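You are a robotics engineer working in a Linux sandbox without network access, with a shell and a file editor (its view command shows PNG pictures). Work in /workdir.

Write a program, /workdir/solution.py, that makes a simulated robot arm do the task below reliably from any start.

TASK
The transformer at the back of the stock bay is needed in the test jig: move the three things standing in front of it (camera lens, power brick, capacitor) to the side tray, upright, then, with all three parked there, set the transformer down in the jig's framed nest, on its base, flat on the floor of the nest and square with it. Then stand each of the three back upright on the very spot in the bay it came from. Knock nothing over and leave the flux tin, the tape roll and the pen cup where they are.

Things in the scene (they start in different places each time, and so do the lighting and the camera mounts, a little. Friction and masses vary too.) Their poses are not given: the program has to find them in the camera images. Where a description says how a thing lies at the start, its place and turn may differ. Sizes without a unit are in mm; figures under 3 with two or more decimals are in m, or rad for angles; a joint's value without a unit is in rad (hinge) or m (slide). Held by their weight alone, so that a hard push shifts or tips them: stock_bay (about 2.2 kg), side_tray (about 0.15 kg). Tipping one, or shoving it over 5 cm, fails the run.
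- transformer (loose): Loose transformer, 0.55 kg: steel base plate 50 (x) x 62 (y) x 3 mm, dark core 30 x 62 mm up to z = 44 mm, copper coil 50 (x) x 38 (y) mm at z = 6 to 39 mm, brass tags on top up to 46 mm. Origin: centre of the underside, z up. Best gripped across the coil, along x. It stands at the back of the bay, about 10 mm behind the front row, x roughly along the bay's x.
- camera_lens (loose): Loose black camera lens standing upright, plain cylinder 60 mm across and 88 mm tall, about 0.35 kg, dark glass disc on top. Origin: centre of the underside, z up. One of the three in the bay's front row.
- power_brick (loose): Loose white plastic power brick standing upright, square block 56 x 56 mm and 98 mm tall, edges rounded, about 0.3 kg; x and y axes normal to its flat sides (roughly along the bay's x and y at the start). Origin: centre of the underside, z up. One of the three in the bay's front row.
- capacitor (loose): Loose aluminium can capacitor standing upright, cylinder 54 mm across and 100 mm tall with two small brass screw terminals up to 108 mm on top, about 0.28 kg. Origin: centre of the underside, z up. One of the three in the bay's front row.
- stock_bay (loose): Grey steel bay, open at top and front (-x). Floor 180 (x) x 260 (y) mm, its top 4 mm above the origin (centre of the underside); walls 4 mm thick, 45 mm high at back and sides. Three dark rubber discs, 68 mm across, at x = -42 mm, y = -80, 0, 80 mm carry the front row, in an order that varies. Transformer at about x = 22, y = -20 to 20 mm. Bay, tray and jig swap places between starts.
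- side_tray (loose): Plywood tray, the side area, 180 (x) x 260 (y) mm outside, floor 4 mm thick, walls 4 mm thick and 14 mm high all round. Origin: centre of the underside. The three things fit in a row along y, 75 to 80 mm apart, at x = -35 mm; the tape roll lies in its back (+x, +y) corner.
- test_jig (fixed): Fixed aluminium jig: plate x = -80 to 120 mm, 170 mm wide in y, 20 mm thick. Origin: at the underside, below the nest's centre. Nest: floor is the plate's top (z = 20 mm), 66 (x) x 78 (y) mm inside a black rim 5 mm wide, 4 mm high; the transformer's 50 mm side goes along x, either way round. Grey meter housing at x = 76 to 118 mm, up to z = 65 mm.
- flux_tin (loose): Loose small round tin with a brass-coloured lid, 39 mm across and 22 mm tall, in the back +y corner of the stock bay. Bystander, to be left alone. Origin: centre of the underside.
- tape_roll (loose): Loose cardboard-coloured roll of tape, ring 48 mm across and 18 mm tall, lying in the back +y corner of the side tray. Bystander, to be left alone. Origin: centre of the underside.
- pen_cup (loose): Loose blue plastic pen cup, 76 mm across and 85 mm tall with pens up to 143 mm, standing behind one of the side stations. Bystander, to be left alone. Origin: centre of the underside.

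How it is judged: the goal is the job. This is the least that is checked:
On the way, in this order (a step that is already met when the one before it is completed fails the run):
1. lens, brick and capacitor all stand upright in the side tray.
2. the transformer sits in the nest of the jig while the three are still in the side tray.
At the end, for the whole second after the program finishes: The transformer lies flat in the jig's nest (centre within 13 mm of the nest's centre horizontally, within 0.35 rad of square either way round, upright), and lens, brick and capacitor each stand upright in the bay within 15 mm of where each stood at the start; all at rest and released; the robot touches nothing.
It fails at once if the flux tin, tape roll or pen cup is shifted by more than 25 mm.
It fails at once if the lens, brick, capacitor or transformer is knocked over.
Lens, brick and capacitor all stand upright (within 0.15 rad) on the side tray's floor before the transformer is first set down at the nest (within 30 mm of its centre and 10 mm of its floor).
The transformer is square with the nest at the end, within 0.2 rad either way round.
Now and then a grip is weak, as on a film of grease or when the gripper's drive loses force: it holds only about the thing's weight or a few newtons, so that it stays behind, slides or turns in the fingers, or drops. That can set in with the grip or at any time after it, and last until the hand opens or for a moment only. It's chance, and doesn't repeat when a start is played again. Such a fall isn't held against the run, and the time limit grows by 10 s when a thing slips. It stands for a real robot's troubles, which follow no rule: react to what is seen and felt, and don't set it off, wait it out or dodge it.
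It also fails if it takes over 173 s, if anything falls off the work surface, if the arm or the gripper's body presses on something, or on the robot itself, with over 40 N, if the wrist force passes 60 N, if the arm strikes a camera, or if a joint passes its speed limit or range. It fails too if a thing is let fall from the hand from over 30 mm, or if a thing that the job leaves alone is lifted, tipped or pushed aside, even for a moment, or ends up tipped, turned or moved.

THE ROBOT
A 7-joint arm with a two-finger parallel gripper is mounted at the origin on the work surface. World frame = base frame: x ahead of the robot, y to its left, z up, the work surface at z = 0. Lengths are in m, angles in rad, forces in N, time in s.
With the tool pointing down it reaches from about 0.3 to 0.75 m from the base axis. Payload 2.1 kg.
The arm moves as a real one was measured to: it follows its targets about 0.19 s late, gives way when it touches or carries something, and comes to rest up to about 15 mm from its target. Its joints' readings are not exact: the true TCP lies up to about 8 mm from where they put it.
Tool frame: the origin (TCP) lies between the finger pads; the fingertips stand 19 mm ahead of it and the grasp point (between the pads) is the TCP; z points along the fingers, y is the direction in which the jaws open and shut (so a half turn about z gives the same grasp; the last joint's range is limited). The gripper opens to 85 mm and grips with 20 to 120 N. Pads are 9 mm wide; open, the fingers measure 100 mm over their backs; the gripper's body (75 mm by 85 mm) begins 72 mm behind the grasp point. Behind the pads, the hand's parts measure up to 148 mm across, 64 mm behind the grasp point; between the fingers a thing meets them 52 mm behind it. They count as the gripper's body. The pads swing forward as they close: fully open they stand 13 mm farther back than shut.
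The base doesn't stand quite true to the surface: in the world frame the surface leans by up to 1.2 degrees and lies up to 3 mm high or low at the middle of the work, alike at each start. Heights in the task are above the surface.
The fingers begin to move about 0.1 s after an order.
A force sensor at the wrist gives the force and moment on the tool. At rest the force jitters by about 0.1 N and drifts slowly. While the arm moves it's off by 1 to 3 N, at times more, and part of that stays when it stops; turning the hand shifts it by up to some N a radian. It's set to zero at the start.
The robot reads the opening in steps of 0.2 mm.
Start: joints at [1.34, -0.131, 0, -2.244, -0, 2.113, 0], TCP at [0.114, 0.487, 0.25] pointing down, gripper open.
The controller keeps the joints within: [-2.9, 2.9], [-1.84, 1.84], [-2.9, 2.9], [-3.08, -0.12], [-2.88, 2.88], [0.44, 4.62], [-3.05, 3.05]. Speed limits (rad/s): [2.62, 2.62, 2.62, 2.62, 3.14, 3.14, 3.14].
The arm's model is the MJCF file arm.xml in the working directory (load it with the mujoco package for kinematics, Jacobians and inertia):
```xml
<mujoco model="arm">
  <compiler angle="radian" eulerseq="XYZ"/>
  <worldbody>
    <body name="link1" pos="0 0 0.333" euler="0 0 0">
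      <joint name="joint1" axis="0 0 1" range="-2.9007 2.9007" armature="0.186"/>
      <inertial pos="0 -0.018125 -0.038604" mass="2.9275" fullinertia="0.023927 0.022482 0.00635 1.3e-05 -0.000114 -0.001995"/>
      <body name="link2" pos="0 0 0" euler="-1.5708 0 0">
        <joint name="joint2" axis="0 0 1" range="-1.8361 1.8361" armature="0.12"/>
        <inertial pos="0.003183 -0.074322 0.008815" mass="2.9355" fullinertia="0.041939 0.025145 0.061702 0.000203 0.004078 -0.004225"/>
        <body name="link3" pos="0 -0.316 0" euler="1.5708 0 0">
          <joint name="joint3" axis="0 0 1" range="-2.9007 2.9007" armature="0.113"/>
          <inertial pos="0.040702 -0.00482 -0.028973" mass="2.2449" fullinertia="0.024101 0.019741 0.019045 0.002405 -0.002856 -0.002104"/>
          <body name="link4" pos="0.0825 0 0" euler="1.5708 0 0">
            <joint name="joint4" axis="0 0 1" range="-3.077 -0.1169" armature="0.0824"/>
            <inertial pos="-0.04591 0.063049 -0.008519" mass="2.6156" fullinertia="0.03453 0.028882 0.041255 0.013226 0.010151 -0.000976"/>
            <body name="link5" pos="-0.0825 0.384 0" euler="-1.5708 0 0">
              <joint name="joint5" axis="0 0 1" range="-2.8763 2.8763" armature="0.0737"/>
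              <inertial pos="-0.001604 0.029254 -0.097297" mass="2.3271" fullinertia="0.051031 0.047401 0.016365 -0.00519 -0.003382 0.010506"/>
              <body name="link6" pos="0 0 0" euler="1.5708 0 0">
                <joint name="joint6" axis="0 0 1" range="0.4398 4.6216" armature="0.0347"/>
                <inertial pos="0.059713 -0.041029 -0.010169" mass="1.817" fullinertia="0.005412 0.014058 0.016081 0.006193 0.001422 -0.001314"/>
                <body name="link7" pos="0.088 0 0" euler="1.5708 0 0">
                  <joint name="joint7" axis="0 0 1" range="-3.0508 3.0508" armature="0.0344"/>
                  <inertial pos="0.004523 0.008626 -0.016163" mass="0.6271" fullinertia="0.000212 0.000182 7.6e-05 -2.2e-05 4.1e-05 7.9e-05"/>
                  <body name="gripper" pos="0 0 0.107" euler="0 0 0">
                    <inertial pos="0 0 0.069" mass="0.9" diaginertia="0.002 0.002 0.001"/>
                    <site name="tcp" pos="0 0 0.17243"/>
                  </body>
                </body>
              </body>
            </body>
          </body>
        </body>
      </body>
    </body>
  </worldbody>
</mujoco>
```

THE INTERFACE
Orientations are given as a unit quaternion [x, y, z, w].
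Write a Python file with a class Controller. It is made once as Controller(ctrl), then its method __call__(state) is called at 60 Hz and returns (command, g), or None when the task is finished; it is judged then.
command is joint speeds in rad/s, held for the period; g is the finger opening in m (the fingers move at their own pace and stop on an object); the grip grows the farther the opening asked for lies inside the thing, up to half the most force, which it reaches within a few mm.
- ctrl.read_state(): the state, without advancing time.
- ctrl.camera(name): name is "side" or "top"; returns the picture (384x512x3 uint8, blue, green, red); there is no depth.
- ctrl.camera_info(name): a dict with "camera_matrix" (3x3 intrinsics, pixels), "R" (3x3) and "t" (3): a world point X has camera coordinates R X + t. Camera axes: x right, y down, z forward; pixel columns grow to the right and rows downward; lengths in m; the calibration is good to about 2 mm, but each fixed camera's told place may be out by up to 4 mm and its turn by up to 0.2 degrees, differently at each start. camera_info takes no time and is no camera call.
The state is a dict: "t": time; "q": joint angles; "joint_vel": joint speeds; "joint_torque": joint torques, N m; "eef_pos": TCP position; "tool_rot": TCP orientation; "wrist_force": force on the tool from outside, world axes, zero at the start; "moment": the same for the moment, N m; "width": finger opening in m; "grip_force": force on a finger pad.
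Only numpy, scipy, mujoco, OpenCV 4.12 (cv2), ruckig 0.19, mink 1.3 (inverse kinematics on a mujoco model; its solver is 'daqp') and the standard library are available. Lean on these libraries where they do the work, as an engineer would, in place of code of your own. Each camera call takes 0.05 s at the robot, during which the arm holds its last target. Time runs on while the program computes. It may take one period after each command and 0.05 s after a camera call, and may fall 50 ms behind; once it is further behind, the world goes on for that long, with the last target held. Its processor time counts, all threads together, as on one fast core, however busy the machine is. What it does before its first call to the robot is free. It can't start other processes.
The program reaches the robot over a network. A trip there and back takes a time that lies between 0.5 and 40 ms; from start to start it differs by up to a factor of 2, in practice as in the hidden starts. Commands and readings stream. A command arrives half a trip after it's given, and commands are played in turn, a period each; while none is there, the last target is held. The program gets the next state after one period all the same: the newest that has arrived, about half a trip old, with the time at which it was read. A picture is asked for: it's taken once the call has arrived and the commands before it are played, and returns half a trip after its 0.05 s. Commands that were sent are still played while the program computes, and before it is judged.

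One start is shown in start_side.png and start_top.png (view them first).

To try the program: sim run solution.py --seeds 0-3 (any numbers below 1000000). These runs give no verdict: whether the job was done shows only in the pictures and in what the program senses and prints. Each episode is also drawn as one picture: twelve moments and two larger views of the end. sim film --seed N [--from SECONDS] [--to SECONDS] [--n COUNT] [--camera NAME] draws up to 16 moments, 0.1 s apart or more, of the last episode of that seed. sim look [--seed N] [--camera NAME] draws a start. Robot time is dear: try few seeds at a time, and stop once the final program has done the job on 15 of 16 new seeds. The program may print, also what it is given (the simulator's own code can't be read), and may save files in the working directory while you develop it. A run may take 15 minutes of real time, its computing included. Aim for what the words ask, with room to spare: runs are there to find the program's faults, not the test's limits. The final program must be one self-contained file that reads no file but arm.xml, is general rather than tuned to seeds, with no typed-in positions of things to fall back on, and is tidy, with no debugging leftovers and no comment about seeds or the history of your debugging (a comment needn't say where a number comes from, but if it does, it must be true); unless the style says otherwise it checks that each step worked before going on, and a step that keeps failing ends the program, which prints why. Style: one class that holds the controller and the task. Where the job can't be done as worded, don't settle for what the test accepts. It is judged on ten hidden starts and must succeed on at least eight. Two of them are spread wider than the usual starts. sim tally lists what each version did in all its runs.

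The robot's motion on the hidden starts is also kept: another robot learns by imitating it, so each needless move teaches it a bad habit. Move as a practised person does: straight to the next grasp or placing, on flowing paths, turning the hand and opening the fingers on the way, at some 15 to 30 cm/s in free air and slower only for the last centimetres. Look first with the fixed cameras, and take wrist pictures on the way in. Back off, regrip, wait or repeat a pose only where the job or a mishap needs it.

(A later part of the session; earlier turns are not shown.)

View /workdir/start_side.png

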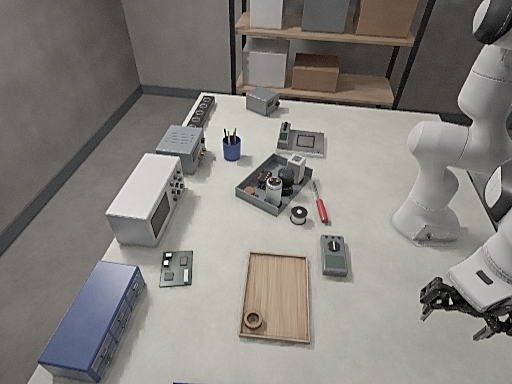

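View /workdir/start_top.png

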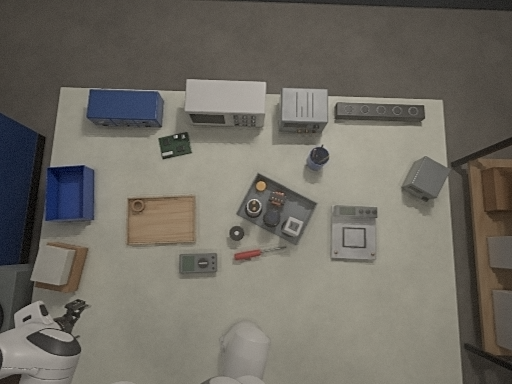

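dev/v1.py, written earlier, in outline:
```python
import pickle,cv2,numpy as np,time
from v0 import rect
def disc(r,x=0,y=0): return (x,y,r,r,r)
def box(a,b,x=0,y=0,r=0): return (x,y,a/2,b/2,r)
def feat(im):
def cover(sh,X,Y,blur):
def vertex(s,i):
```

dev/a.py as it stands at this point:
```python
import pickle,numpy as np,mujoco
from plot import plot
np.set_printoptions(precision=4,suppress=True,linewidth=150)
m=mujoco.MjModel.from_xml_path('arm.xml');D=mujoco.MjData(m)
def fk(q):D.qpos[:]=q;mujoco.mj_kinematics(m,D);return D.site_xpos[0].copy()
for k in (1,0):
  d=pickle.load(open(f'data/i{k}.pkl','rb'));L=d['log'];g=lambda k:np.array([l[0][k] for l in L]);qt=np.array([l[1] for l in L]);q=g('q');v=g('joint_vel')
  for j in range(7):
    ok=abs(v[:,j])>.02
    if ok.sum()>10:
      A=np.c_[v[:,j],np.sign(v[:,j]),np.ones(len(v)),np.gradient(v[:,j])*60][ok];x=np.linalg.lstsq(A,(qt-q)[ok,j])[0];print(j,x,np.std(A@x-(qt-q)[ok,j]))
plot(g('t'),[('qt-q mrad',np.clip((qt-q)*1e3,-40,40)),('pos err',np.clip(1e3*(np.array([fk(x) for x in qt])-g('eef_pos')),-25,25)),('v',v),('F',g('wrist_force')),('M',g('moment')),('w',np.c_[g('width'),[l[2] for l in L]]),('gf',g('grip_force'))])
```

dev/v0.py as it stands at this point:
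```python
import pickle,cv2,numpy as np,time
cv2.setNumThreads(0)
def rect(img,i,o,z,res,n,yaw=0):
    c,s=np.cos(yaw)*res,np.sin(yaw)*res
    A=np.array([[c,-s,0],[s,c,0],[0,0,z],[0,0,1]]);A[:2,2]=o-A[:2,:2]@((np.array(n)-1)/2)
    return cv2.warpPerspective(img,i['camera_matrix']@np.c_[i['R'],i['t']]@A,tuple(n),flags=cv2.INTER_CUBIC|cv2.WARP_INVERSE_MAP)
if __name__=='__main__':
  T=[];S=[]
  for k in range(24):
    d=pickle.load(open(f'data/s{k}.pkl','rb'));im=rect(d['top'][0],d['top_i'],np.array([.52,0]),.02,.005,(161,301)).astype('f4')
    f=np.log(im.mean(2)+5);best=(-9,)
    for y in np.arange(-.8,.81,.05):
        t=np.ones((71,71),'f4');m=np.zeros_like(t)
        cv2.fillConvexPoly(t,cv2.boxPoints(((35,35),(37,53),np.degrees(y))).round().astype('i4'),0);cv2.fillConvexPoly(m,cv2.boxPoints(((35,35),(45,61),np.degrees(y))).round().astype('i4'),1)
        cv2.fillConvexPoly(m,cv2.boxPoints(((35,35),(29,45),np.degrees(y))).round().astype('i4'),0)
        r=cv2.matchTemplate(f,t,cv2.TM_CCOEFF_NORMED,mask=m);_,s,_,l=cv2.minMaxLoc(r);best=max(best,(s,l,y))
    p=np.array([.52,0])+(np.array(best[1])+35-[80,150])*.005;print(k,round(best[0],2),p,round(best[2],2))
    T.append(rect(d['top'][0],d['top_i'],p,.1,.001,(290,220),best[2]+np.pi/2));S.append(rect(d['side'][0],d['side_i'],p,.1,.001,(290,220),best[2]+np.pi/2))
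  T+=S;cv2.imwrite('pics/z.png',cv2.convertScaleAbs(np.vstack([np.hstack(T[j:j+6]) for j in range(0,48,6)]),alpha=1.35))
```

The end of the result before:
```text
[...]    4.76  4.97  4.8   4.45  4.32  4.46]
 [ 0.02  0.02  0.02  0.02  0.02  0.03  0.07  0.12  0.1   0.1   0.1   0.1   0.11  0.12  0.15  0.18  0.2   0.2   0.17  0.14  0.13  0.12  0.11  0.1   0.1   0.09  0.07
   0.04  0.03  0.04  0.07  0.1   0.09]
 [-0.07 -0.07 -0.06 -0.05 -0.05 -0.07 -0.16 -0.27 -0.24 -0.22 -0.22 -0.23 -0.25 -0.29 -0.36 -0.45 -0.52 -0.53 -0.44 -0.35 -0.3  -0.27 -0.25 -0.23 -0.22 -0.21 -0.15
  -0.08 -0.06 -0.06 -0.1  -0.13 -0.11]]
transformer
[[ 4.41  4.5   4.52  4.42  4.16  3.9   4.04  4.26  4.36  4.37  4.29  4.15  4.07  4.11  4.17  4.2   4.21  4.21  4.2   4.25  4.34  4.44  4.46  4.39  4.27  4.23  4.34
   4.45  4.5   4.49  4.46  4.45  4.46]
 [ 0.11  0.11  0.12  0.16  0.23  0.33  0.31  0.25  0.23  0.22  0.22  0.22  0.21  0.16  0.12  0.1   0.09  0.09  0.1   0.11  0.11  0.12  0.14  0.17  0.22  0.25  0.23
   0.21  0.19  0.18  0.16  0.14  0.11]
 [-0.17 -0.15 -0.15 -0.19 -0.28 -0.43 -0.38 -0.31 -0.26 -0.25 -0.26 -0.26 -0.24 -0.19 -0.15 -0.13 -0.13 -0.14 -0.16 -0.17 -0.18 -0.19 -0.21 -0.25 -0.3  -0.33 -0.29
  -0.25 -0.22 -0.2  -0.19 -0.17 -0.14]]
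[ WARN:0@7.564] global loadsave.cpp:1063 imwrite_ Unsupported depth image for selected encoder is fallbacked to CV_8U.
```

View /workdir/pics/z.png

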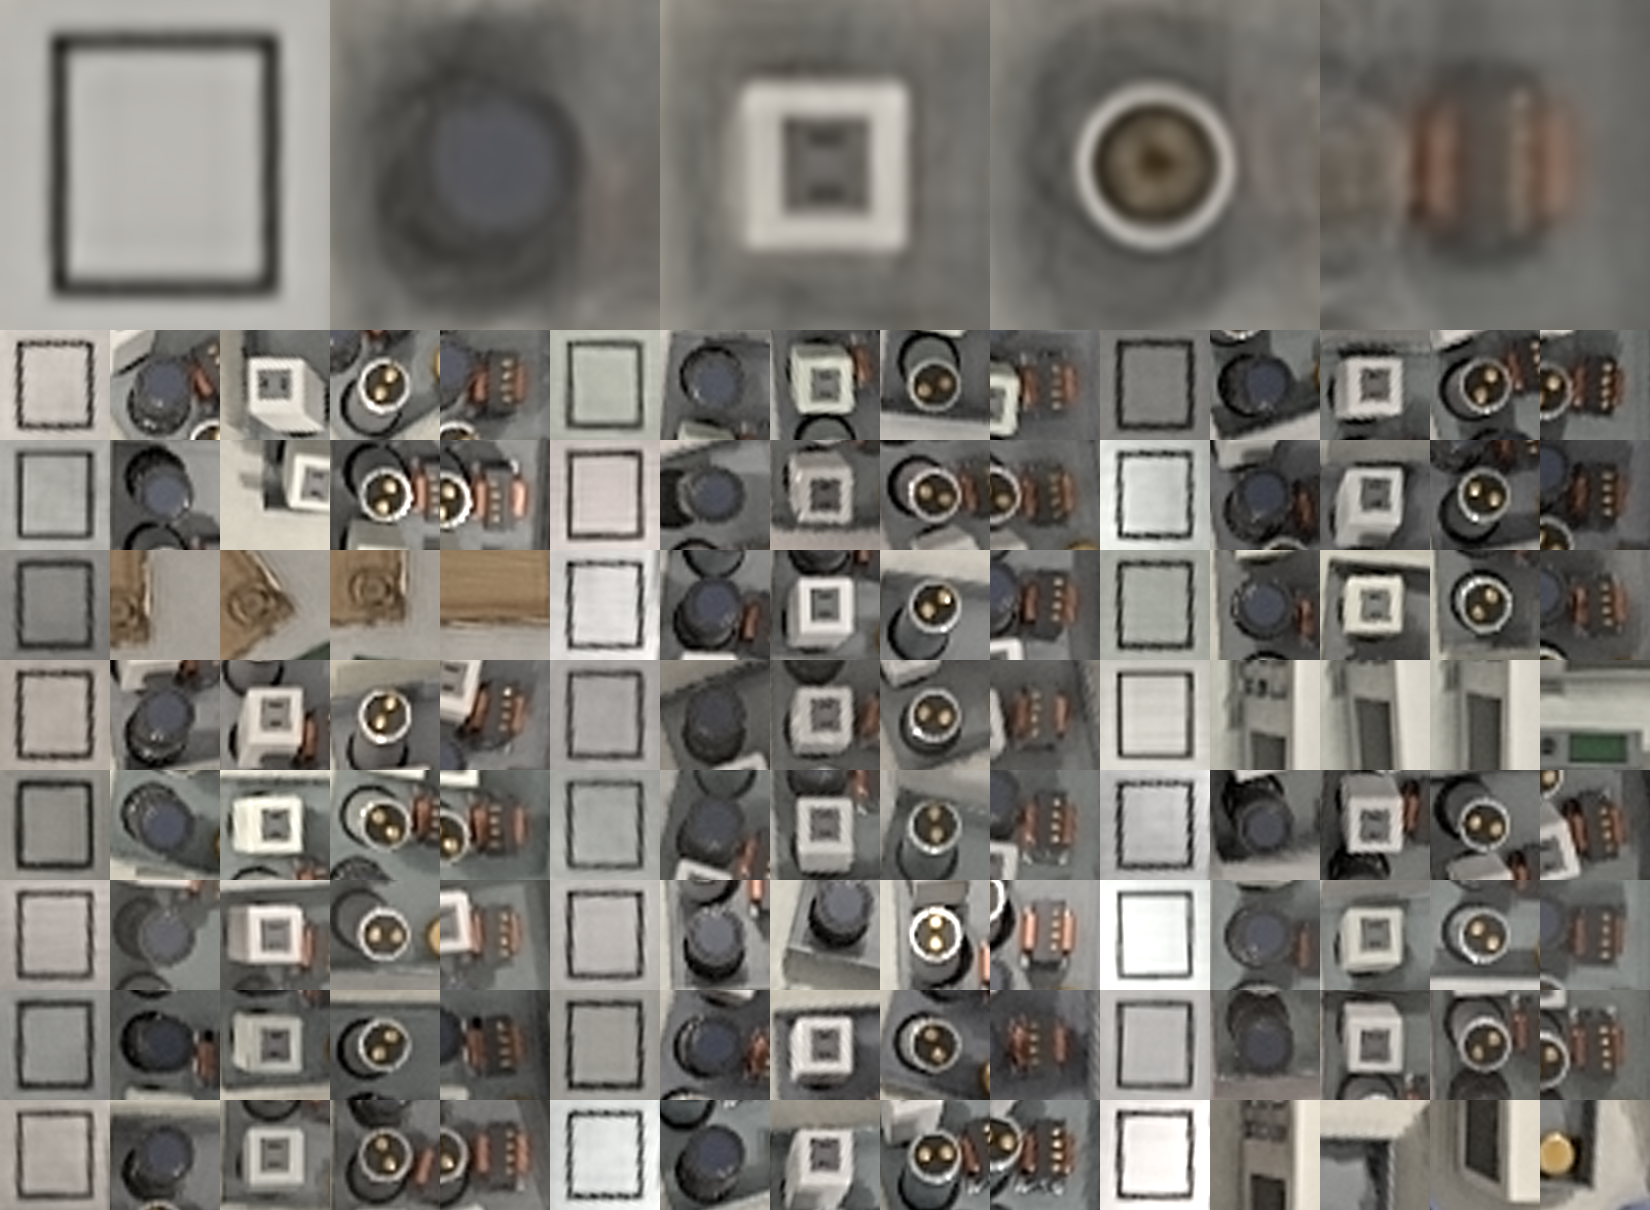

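```bash
cd /workdir; cat > dev/a.py <<'E'
from v1 import *
T=[]
for k in (1,3,20,14,2,8,17,12,18,19,7,22):
    d=pickle.load(open(f'data/s{k}.pkl','rb'));F=feat(d['top'][0]);I=d['top_i']
    b=match(F,I,'bay',np.array([.53,0]),(.25,.58),np.arange(-.9,.91,.1),8);r=match(F,I,'transformer',b[0],.08,b[1]+np.arange(-.5,.5,.1),2)
    for n in('top','side'):
        i=d[n+'_i'];u=i['camera_matrix']@(i['R']@np.r_[r[0],.03]+i['t']);w=int(36/u[2]);u=(u[:2]/u[2]-w/2).astype(int)
        T.append(cv2.resize(np.mean(d[n],0)[u[1]:u[1]+w,u[0]:u[0]+w],(290,290),interpolation=cv2.INTER_LANCZOS4))
cv2.imwrite('pics/z.png',(1.5*np.vstack([np.hstack(T[j:j+6]) for j in range(0,24,6)])).clip(0,255).astype('u1'))
E
python dev/a.py
```

View /workdir/pics/z.png

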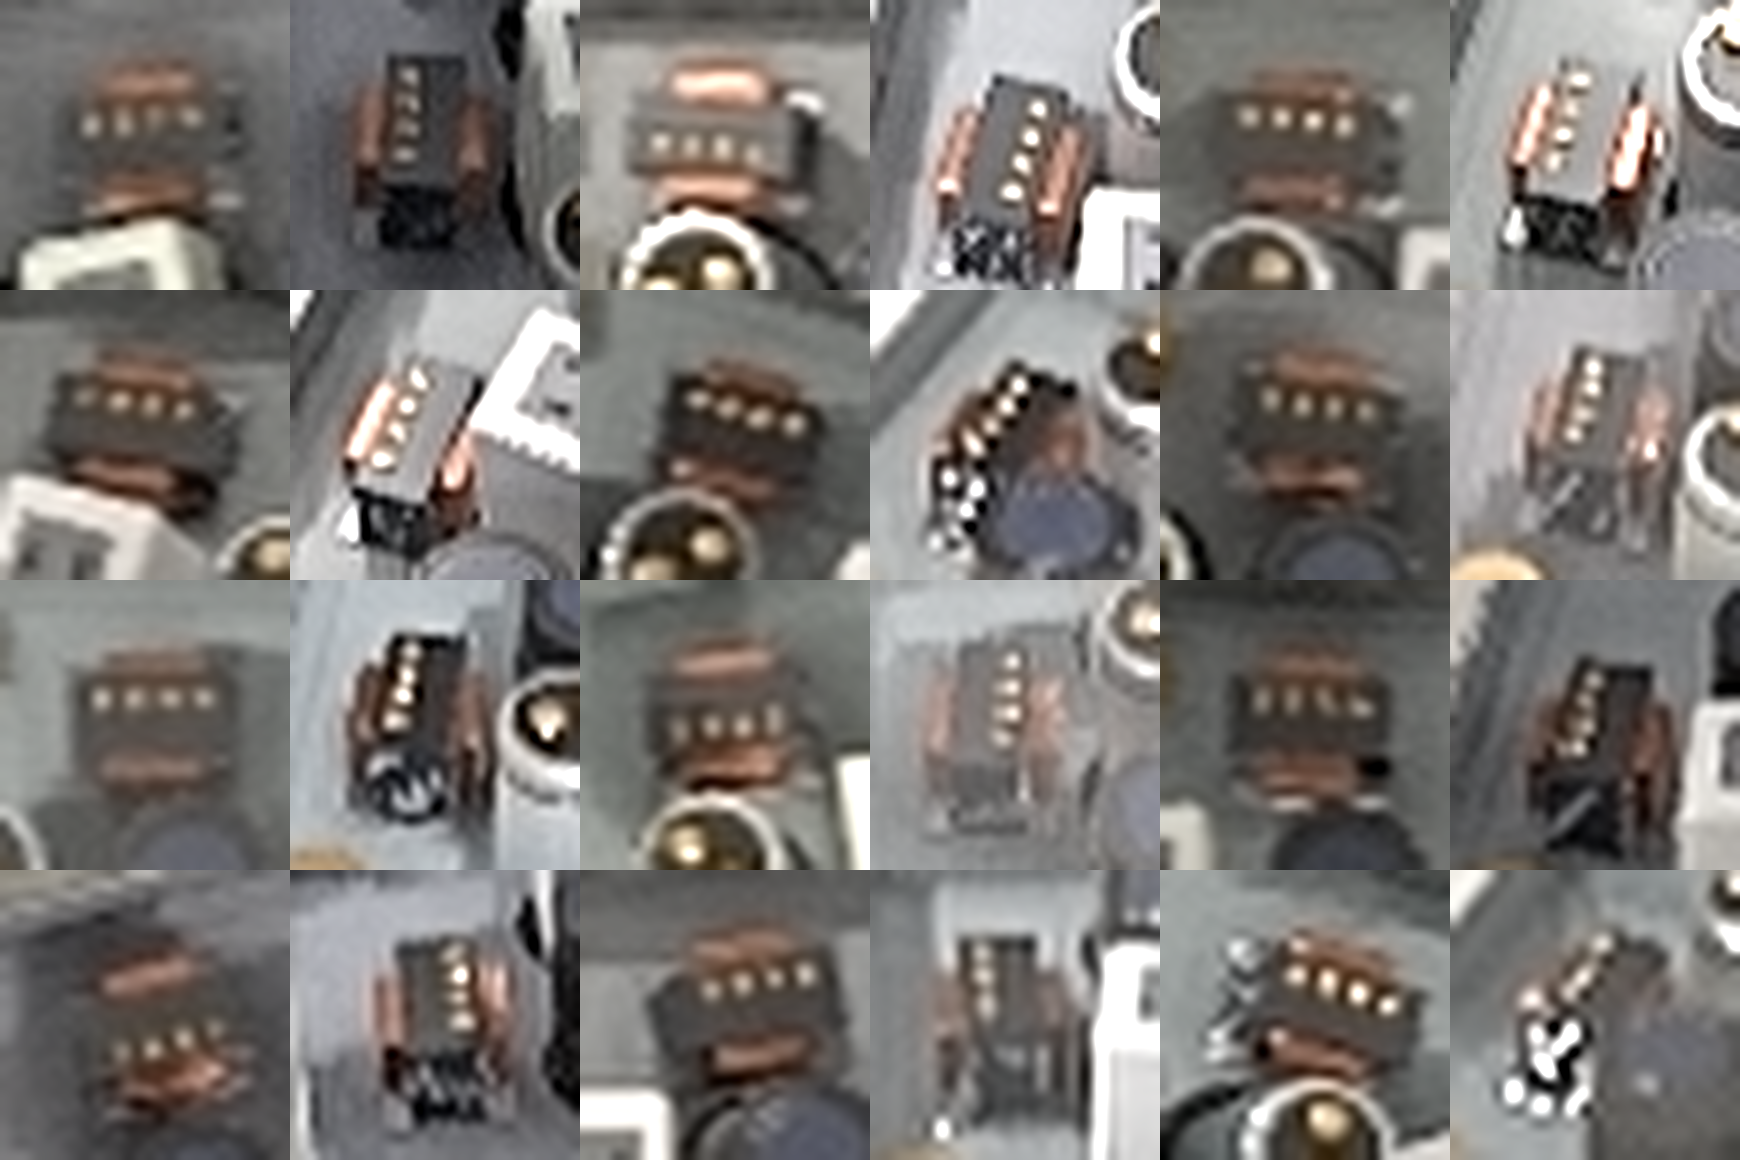

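```bash
cd /workdir; cat > dev/v2.py <<'E'
import pickle,cv2,numpy as np,time
from v0 import rect
from v1 import disc,box,feat,cover,vertex
def trafo(tx=6,sp=13,tr=2.2,tl=.9,cz=37,cl=.2,cw=38,core=-.12):
    return (46,box(62,70,r=8),None,(1,2,1),[(box(30,62),(3,44),(core,0,0)),(box(11,cw,20,r=4),(20,cz),(-.1,.3,-.3)),(box(11,cw,-20,r=4),(20,cz),(-.1,.3,-.3)),(box(11,cw,20,r=4),(cz,),(cl,.4,-.4)),(box(11,cw,-20,r=4),(cz,),(cl,.4,-.4)),(box(30,62),(44,),(core,0,0))]+[(disc(tr,tx,sp*j),(46,),(tl,.2,-.6)) for j in(-1.5,-.5,.5,1.5)])
LOOKS={
'bay':(25,box(220,300),box(150,230),(1,0,2),[(box(182,264),(0,45),(-.55,0,0))]),
'tray':(12,box(220,300),None,(0,0,1),[(box(180,260),(0,14),(0,0,-.35))]),
'nest':(23,box(106,118),None,(1,0,0),[(box(76,88),(23,),(-.9,0,0)),(box(66,78),(23,),(0,0,0))]),
'lens':(88,disc(29),None,(1,1,3),[(disc(21),(88,),(.25,-.03,.18))]),
'brick':(98,box(52,52,r=6),None,(1,2,2),[(box(27,30),(98,),(-.65,0,0))]),
'capacitor':(100,disc(26),None,(1,1,1),[(disc(20.5),(100,),(-1.2,.05,-.1)),(disc(15),(105,),(-.8,.12,-.25)),(disc(5),(105,),(-1.1,.12,-.25))]),
'cap':(0,disc(37),None,(1,0,0),[(disc(31),(0,),(-1,0,0))]),
'transformer':trafo()}
def match(F,info,kind,c,span,yaws,res,base=0):
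    z0,win,hole,gain,marks=LOOKS[kind];z=base+z0/1e3
    eye=-info['R'].T@info['t'];slope=(c-eye[:2])/(eye[2]-z)
    h=int(np.hypot(win[2]-win[4],win[3]-win[4])+win[4])//res+2;k=np.ceil(np.broadcast_to(span,2)*1e3/res).astype(int)
    ch=np.flatnonzero(gain);gain=np.float32(gain)
    P=np.ascontiguousarray((rect(F,info,c,z,res/1e3,2*(k+h)+1)*gain)[...,ch]);P-=P.mean((0,1))
    gx,gy=np.meshgrid(*[np.arange(-h,h+1,dtype='f4')*res]*2);S=[];cc=lambda a,b:cv2.matchTemplate(a,b,cv2.TM_CCORR)
    for y in yaws:
        co,si=float(np.cos(y)),float(np.sin(y));X=co*gx+si*gy;Y=co*gy-si*gx;sx,sy=float(co*slope[0]+si*slope[1]),float(co*slope[1]-si*slope[0])
        W=cover(win,X,Y,max(res,4))-(cover(hole,X,Y,res) if hole else 0);W/=W.sum();T=np.zeros(X.shape+(3,),'f4')
        for sh,zs,col in marks:T+=np.max([cover(sh,X-sx*(v-z0),Y-sy*(v-z0),max(res,4)) for v in zs],0)[...,None]*(gain*np.float32(col)-T)
        T[...,1:]=cv2.GaussianBlur(T[...,1:],(0,0),4/res);T=T[...,ch]
        T-=(T*W[...,None]).sum((0,1));TW=np.ascontiguousarray(T*W[...,None]);tv=(T*TW).sum()
        var=cc((P*P).sum(2),W)-sum(cc(np.ascontiguousarray(P[...,j]),W)**2 for j in range(len(ch)))
        S.append(2*cc(P,TW)/(tv+var))
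    S=np.array(S);a,j,i=np.unravel_index(S.argmax(),S.shape)
    p=c+(np.array([i+vertex(S[a,j],i),j+vertex(S[a,:,i],j)])-k)*res/1e3
    M=S.max(0).copy();n=int(win[2]*.6/res);M[max(j-n,0):j+n,max(i-n,0):i+n]=0
    return p,np.interp(a+vertex(S.max((1,2)),a),range(len(yaws)),yaws),S.max(),M.max()
if __name__=='__main__':
  A={};rows=[];ALL=[]
  for k in range(24):
    d=pickle.load(open(f'data/s{k}.pkl','rb'));t0=time.process_time();F=feat(np.mean(d['top'][:2],0));G=feat(d['side'][0]);I=d['top_i'];R={};s='%2d'%k;row=[]
    for n in LOOKS:
        if n=='cap':continue
        b=0 if n in('bay','tray','nest') else .005
        if not b:r=match(F,I,n,np.array([.53,0]),(.22,.56),np.arange(-.9,.91,.1),8 if n!='nest' else 4)
        else:r=match(F,I,n,R['bay'][0],(.1,.125),{'brick':np.arange(-.75,.8,.15),'transformer':np.arange(-3.1,3.2,.15)}.get(n,np.zeros(1))+R['bay'][1],2,b)
        ys=r[1]+np.linspace(-.16,.16,9) if n not in('lens','capacitor') else [0]
        R[n]=f=match(F,I,n,r[0],.008,ys,4 if n in('bay','tray') else 1,b)
        s+=' |%s %.2f/%.2f'%(n[:3],f[2],r[3])
        if n not in('bay','tray'):
            g=match(G,d['side_i'],n,f[0],.025,[f[1]],1,b);s+=' %.2f %3.0f %3.0f'%(g[2],*(g[0]-f[0])*1e3)
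            A.setdefault(n,[]).append(rect(np.mean(d['top'],0),I,f[0],LOOKS[n][0]/1e3+b,.001/3,(330,330),f[1]));row.append(cv2.resize(A[n][-1],(110,110)))
    print(s,'%.2f'%(time.process_time()-t0));rows.append(np.hstack(row));ALL.append((F,I,R))
  cv2.imwrite('pics/z.png',1.3*np.vstack([np.hstack([np.mean(a,0) for a in A.values()])]+[np.hstack(rows[j:j+3]) for j in range(0,24,3)]))
  pickle.dump(ALL,open('data/all.pk','wb'))
  for F,I,R in ALL:
    c,y=R['bay'][:2];M=np.array([[np.cos(y),np.sin(y)],[-np.sin(y),np.cos(y)]]);print([(1e3*M@(R[n][0]-c)).round().tolist() for n in('lens','brick','capacitor','transformer')],np.array([R['brick'][1]-y,R['transformer'][1]-y,y,R['tray'][1],R['nest'][1]]))
E
python dev/v2.py; cat > dev/a.py <<'E'
from v2 import *
ALL=pickle.load(open('data/all.pk','rb'))
P=dict(tx=6,sp=13,tr=2.2,tl=.9,cz=37,cl=.2,cw=38,core=-.12)
def sc(**k):
    LOOKS['transformer']=trafo(**k);return np.mean([match(F,I,'transformer',R['transformer'][0],.004,[R['transformer'][1]],1,.004)[2] for F,I,R in ALL])
for _ in range(2):
  for k,st in dict(tx=.5,sp=.25,tr=.2,tl=.1,cz=1,cl=.05,cw=1,core=.03).items():
    P[k]=max([P[k]+st*j for j in range(-3,4)],key=lambda v:sc(**{**P,k:v}))
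  print(P,sc(**P))
for k in(0,1):
  d=pickle.load(open(f'data/i{k}.pkl','rb'))
  for p in d['pics']:
    from scipy.spatial.transform import Rotation as Ro
    c=p['st']['eef_pos']+Ro.from_quat(p['st']['tool_rot']).apply([0,0,-.361]);o=[]
    for r in range(24,36):
        LOOKS['cap']=(0,disc(r+5),None,(1,0,0),[(disc(r),(0,),(-.8,0,0))]);m=match(feat(p['top']),d['top_i'],'cap',c[:2],.03,[0],1,c[2]);o.append((round(float(m[2]),2),r,(1e3*(m[0]-c[:2])).round(1).tolist()))
    print(c,max(o))
E
python dev/a.py
```

View /workdir/pics/z.png

```text
 0 |bay 0.51/0.39 |tra 0.77/0.46 |nes 0.93/0.40 0.81  -6   5 |len 0.77/0.44 0.47  -3   3 |bri 0.89/0.59 0.95  -4   0 |cap 0.76/0.51 0.67  -5   3 |tra 0.61/0.50 0.15  21 -25 0.67
 1 |bay 0.75/0.42 |tra 0.93/0.50 |nes 0.94/0.40 0.82   2  -2 |len 0.74/0.40 0.63   2  -1 |bri 0.92/0.52 0.85   3  -1 |cap 0.80/0.52 0.70   3  -2 |tra 0.67/0.38 0.57   3  -2 0.51
 2 |bay 0.62/0.42 |tra 0.89/0.47 |nes 0.92/0.38 0.80   2   9 |len 0.77/0.41 0.66   0   7 |bri 0.91/0.61 0.94   2   7 |cap 0.69/0.52 0.67   1   7 |tra 0.46/0.33 0.29   0  10 0.51
 3 |bay 0.56/0.46 |tra 0.86/0.50 |nes 0.91/0.38 0.80  -1   2 |len 0.72/0.38 0.68  -1   8 |bri 0.89/0.75 0.81  -1   8 |cap 0.73/0.49 0.73   0   7 |tra 0.52/0.29 0.54  -2   7 0.50
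 4 |bay 0.71/0.40 |tra 0.92/0.46 |nes 0.92/0.40 0.75   6   8 |len 0.77/0.40 0.62   4  12 |bri 0.90/0.71 0.89   3   8 |cap 0.80/0.55 0.78   3   8 |tra 0.61/0.40 0.35   2   8 0.50
 5 |bay 0.61/0.48 |tra 0.89/0.47 |nes 0.88/0.35 0.87  -0   4 |len 0.77/0.43 0.36   2   4 |bri 0.89/0.58 0.94   3  -2 |cap 0.71/0.53 0.63   2   1 |tra 0.50/0.38 0.14   1  -8 0.51
 6 |bay 0.69/0.55 |tra 0.92/0.48 |nes 0.92/0.33 0.78   3   8 |len 0.69/0.38 0.26  -1   4 |bri 0.89/0.62 0.89   1   2 |cap 0.77/0.50 0.68  -0  -1 |tra 0.69/0.45 0.25   0   4 0.51
 7 |bay 0.68/0.46 |tra 0.86/0.45 |nes 0.90/0.36 0.86   3   5 |len 0.79/0.38 0.50   3   2 |bri 0.91/0.57 0.91   3   3 |cap 0.71/0.55 0.70   3  -1 |tra 0.54/0.37 0.34   2   5 0.53
 8 |bay 0.64/0.50 |tra 0.88/0.49 |nes 0.91/0.38 0.90  -3   0 |len 0.78/0.37 0.50  -3  -2 |bri 0.90/0.63 0.88  -2  -3 |cap 0.79/0.50 0.75  -2  -1 |tra 0.57/0.33 0.54  -2  -2 0.52
 9 |bay 0.52/0.36 |tra 0.83/0.46 |nes 0.93/0.38 0.90  -5  12 |len 0.74/0.45 0.54  -1  16 |bri 0.87/0.57 0.89  -1  12 |cap 0.73/0.48 0.68  -0  10 |tra 0.47/0.40 0.26  -2  14 0.53
10 |bay 0.74/0.37 |tra 0.81/0.45 |nes 0.94/0.37 0.88  -2  11 |len 0.72/0.42 0.64   1  10 |bri 0.91/0.62 0.90  -0   8 |cap 0.79/0.53 0.67  -1   7 |tra 0.62/0.44 0.42  -1   9 0.51
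11 |bay 0.65/0.34 |tra 0.91/0.44 |nes 0.89/0.43 0.71   0   4 |len 0.52/0.38 0.33   4   2 |bri 0.93/0.60 0.85   3  -1 |cap 0.74/0.54 0.55   4  -5 |tra 0.36/0.27 0.13 -13   5 0.50
12 |bay 0.70/0.44 |tra 0.88/0.48 |nes 0.90/0.44 0.96   8   3 |len 0.82/0.34 0.65   9   5 |bri 0.91/0.57 0.91   8   1 |cap 0.76/0.52 0.73   8   2 |tra 0.56/0.46 0.62   7   3 0.50
13 |bay 0.73/0.50 |tra 0.80/0.43 |nes 0.92/0.38 0.75  -5   1 |len 0.74/0.48 0.40  -3  -2 |bri 0.93/0.64 0.90  -5  -2 |cap 0.78/0.52 0.56  -5  -4 |tra 0.64/0.46 0.24  -5   2 0.50
14 |bay 0.62/0.54 |tra 0.82/0.48 |nes 0.87/0.42 0.80   3  -1 |len 0.63/0.38 0.60   4   3 |bri 0.90/0.60 0.84   3   2 |cap 0.77/0.55 0.62   3  -1 |tra 0.47/0.31 0.33   2   1 0.50
15 |bay 0.80/0.53 |tra 0.82/0.48 |nes 0.93/0.36 0.74  -2   4 |len 0.68/0.36 0.37  -4  -0 |bri 0.92/0.66 0.87  -3   5 |cap 0.79/0.52 0.56  -3   5 |tra 0.57/0.43 0.15  -2  -2 0.52
16 |bay 0.58/0.42 |tra 0.90/0.52 |nes 0.91/0.41 0.78   5   2 |len 0.54/0.42 0.42   6 -10 |bri 0.54/0.49 0.46  14   1 |cap 0.74/0.51 0.60   7  -6 |tra 0.59/0.35 0.48   6  -4 0.51
17 |bay 0.71/0.49 |tra 0.90/0.48 |nes 0.94/0.42 0.81   5  -3 |len 0.76/0.48 0.62   5  -5 |bri 0.92/0.57 0.94   6  -9 |cap 0.76/0.49 0.66   5  -4 |tra 0.51/0.37 0.32   5  -3 0.50
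18 |bay 0.76/0.40 |tra 0.89/0.49 |nes 0.92/0.35 0.71  -1   8 |len 0.75/0.36 0.54   1   9 |bri 0.91/0.64 0.87  -1   8 |cap 0.77/0.49 0.65  -1   7 |tra 0.58/0.38 0.46  -0   9 0.51
19 |bay 0.59/0.45 |tra 0.76/0.46 |nes 0.92/0.37 0.71   4   4 |len 0.78/0.40 0.59   3   3 |bri 0.92/0.60 0.92   4   1 |cap 0.78/0.53 0.65   3   2 |tra 0.64/0.40 0.51   3   3 0.51
20 |bay 0.77/0.49 |tra 0.82/0.49 |nes 0.92/0.46 0.76   3  -3 |len 0.79/0.50 0.45   3   1 |bri 0.92/0.56 0.67   3  -1 |cap 0.81/0.54 0.59   3  -0 |tra 0.63/0.50 0.40   2 -12 0.53
21 |bay 0.76/0.40 |tra 0.74/0.40 |nes 0.93/0.35 0.84  -7  -1 |len 0.77/0.46 0.44  -7   5 |bri 0.91/0.67 0.89  -7   1 |cap 0.77/0.53 0.60  -7   1 |tra 0.62/0.39 0.38  -8   2 0.51
22 |bay 0.59/0.38 |tra 0.83/0.42 |nes 0.91/0.37 0.95  -2   4 |len 0.78/0.39 0.50   2   2 |bri 0.90/0.67 0.94   1  -1 |cap 0.74/0.54 0.71  -0   0 |tra 0.49/0.37 0.28  -1   2 0.53
23 |bay 0.61/0.35 |tra 0.86/0.42 |nes 0.89/0.38 0.78   0   4 |len 0.75/0.41 0.69  -2   8 |bri 0.90/0.60 0.90  -2   7 |cap 0.74/0.51 0.68  -1   5 |tra 0.42/0.30 0.55  -0  -2 0.52
[[-48.0, 14.0], [-45.0, -70.0], [-42.0, 94.0], [18.0, 18.0]] [-0.01 -0.02 -0.56  0.08 -0.25]
[[-43.0, -83.0], [-43.0, -2.0], [-40.0, 78.0], [23.0, -10.0]] [ 0.08 -0.07  0.12 -0.03  0.01]
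[[-40.0, 84.0], [-43.0, -78.0], [-43.0, 5.0], [22.0, -2.0]] [-0.04  0.07 -0.31 -0.16 -0.17]
[[-39.0, -77.0], [-39.0, 80.0], [-37.0, -1.0], [26.0, 11.0]] [ 0.1  -3.16  0.03 -0.12  0.01]
[[-9.0, -82.0], [-41.0, 73.0], [-38.0, -5.0], [23.0, 12.0]] [ 0.01  0.09 -0.31 -0.12 -0.01]
[[-47.0, 9.0], [-46.0, -74.0], [-42.0, 83.0], [20.0, 20.0]] [ 0.03 -0.05 -0.2  -0.16 -0.13]
[[-43.0, -76.0], [-46.0, 86.0], [-46.0, 3.0], [20.0, 14.0]] [ 0.01 -0.08  0.07 -0.06  0.18]
[[-42.0, 5.0], [-41.0, 83.0], [-39.0, -77.0], [24.0, 4.0]] [-0.09 -0.02  0.13  0.12 -0.11]
[[-47.0, -3.0], [-45.0, -80.0], [-46.0, 79.0], [17.0, 12.0]] [-0.1  -0.06 -0.05 -0.05 -0.12]
[[-42.0, 84.0], [-41.0, 5.0], [-46.0, -77.0], [23.0, 12.0]] [ 0.08  0.01 -0.19  0.15 -0.22]
[[-43.0, -75.0], [-42.0, 5.0], [-45.0, 84.0], [33.0, 1.0]] [ 0.02 -2.97 -0.37  0.12 -0.09]
[[-35.0, -88.0], [-37.0, 78.0], [-37.0, -1.0], [23.0, -7.0]] [-0.09 -0.03 -0.48 -0.14  0.02]
[[-43.0, 75.0], [-45.0, -81.0], [-46.0, -2.0], [22.0, -18.0]] [-0.03  3.02  0.21 -0.13  0.01]
[[-40.0, 13.0], [-38.0, 85.0], [-44.0, -72.0], [22.0, 20.0]] [ 0.05 -0.02  0.25 -0.18  0.16]
[[-43.0, 75.0], [-40.0, -5.0], [-34.0, -85.0], [24.0, -5.0]] [-0.1   0.04 -0.16  0.08 -0.21]
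[[-40.0, -9.0], [-43.0, -86.0], [-39.0, 73.0], [25.0, -64.0]] [ 0.06  0.2   0.   -0.06  0.17]
[[-43.0, 24.0], [14.0, 17.0], [-52.0, -55.0], [22.0, -40.0]] [-0.58  0.02 -0.05  0.13  0.1 ]
[[-45.0, 6.0], [-44.0, -78.0], [-42.0, 84.0], [21.0, 17.0]] [0.08 0.   0.03 0.04 0.06]
[[-43.0, 1.0], [-44.0, 78.0], [-40.0, -79.0], [29.0, 18.0]] [ 0.09 -0.02 -0.01  0.03  0.12]
[[-42.0, 0.0], [-48.0, -81.0], [-41.0, 80.0], [28.0, -8.0]] [ 0.05  3.09  0.29  0.18 -0.11]
[[-42.0, 68.0], [-42.0, -89.0], [-40.0, -12.0], [22.0, -9.0]] [-0.   -0.03 -0.06  0.02 -0.04]
[[-36.0, -72.0], [-40.0, 86.0], [-40.0, 4.0], [27.0, 7.0]] [-0.06  0.24  0.04 -0.14  0.08]
[[-42.0, 94.0], [-43.0, -71.0], [-42.0, 8.0], [23.0, -0.0]] [ 0.03 -0.02 -0.3   0.12 -0.23]
[[-45.0, 78.0], [-40.0, -2.0], [-40.0, -81.0], [23.0, -11.0]] [ 0.09 -0.    0.3  -0.1  -0.08]
{'tx': 6.0, 'sp': 12.25, 'tr': 2.8000000000000003, 'tl': 0.9, 'cz': 40, 'cl': 0.25, 'cw': 35, 'core': -0.21} 0.60371107
{'tx': 6.0, 'sp': 12.0, 'tr': 3.4000000000000004, 'tl': 0.7, 'cz': 40, 'cl': 0.25, 'cw': 35, 'core': -0.3} 0.62211585
[0.11 0.49 0.61] (0.23, 35, [9.4, 30.0])
[0.42 0.45 0.76] (0.23, 35, [30.0, -2.2])
[0.42 0.45 0.76] (0.23, 35, [30.0, -0.7])
[0.5  0.3  0.53] (0.77, 32, [-4.1, -2.3])
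[0.55 0.   0.53] (0.78, 32, [-6.5, 2.6])
[ 0.5  -0.29  0.53] (0.76, 32, [-6.3, 8.5])
[ 0.5 -0.3  0.6] (0.74, 32, [-6.2, 8.9])
[0.11 0.49 0.61] (0.22, 35, [28.0, -1.8])
[0.42 0.45 0.76] (0.15, 35, [30.0, -30.0])
[0.42 0.45 0.76] (0.21, 35, [30.0, -30.0])
[0.5  0.3  0.53] (0.79, 31, [3.8, -7.1])
[0.55 0.   0.53] (0.8, 32, [-0.0, -1.8])
[ 0.5  -0.29  0.53] (0.76, 32, [-0.5, 2.9])
[ 0.5 -0.3  0.6] (0.74, 32, [-0.5, 3.8])
[ WARN:0@12.451] global loadsave.cpp:1063 imwrite_ Unsupported depth image for selected encoder is fallbacked to CV_8U.
```

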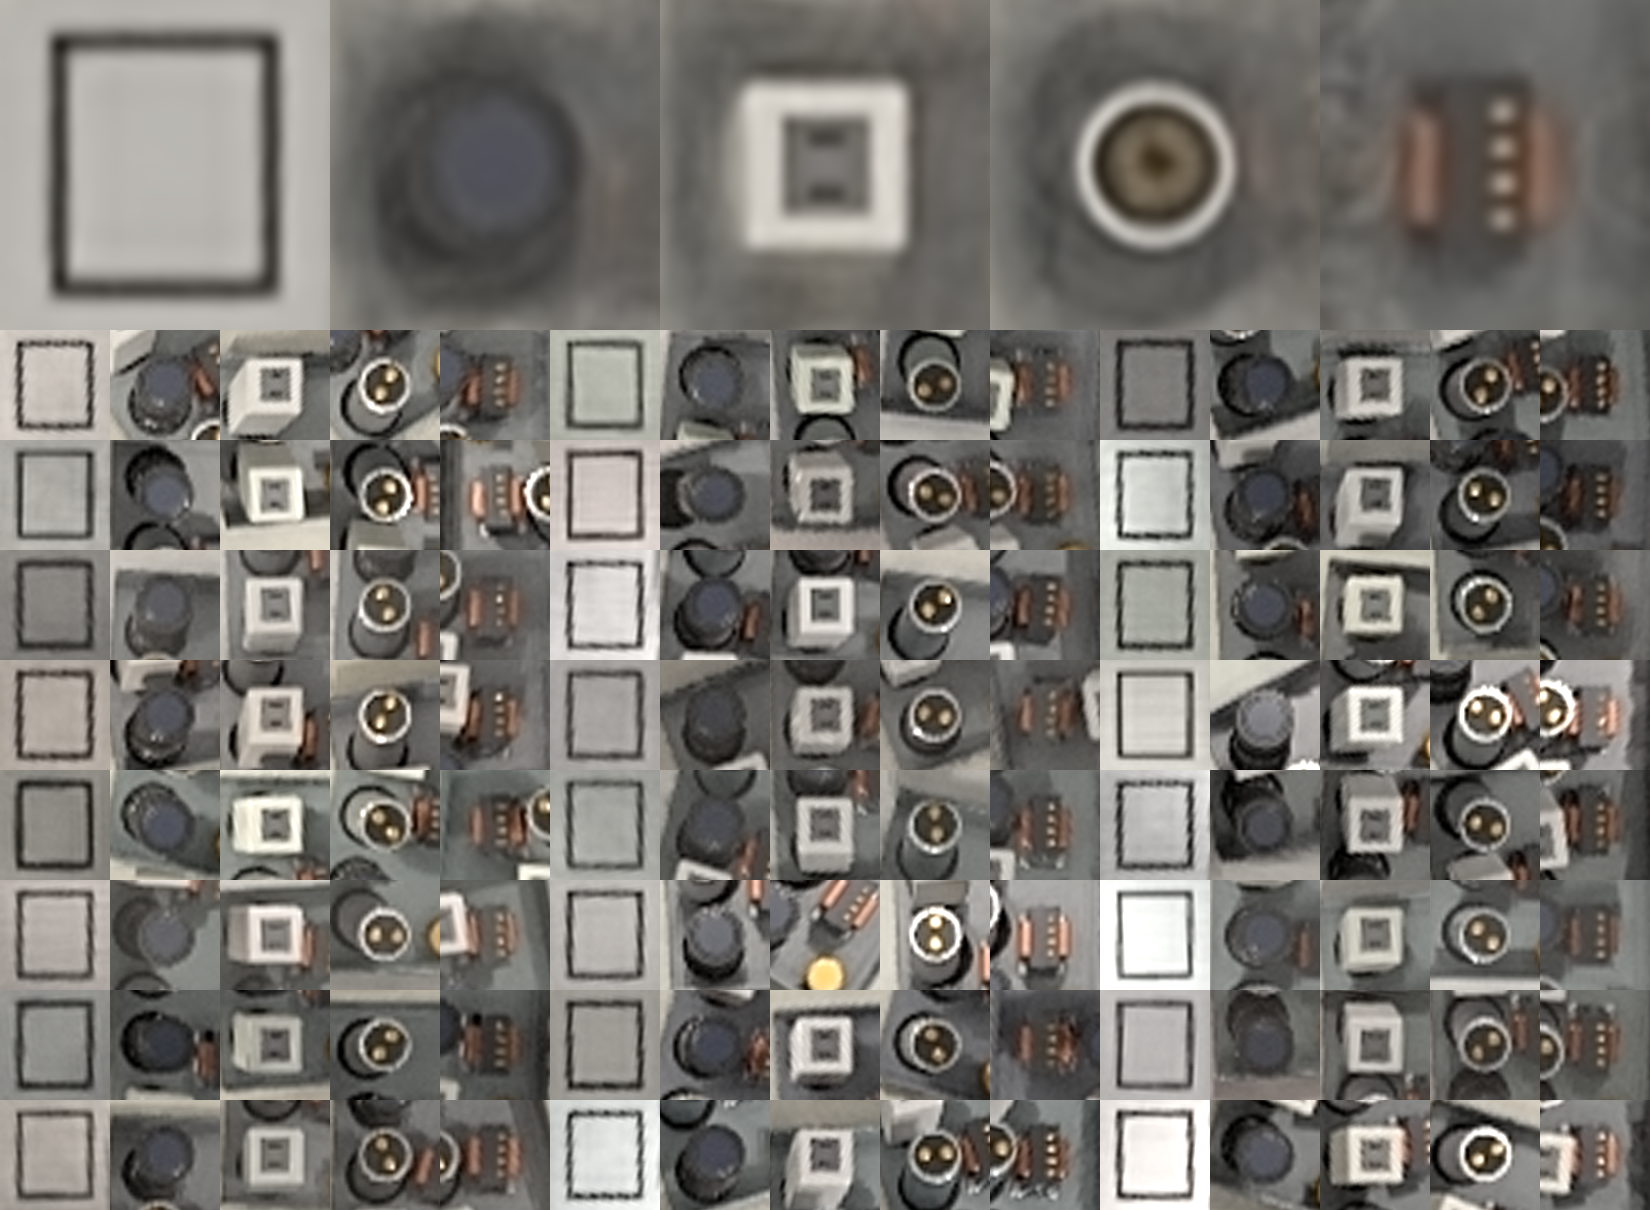

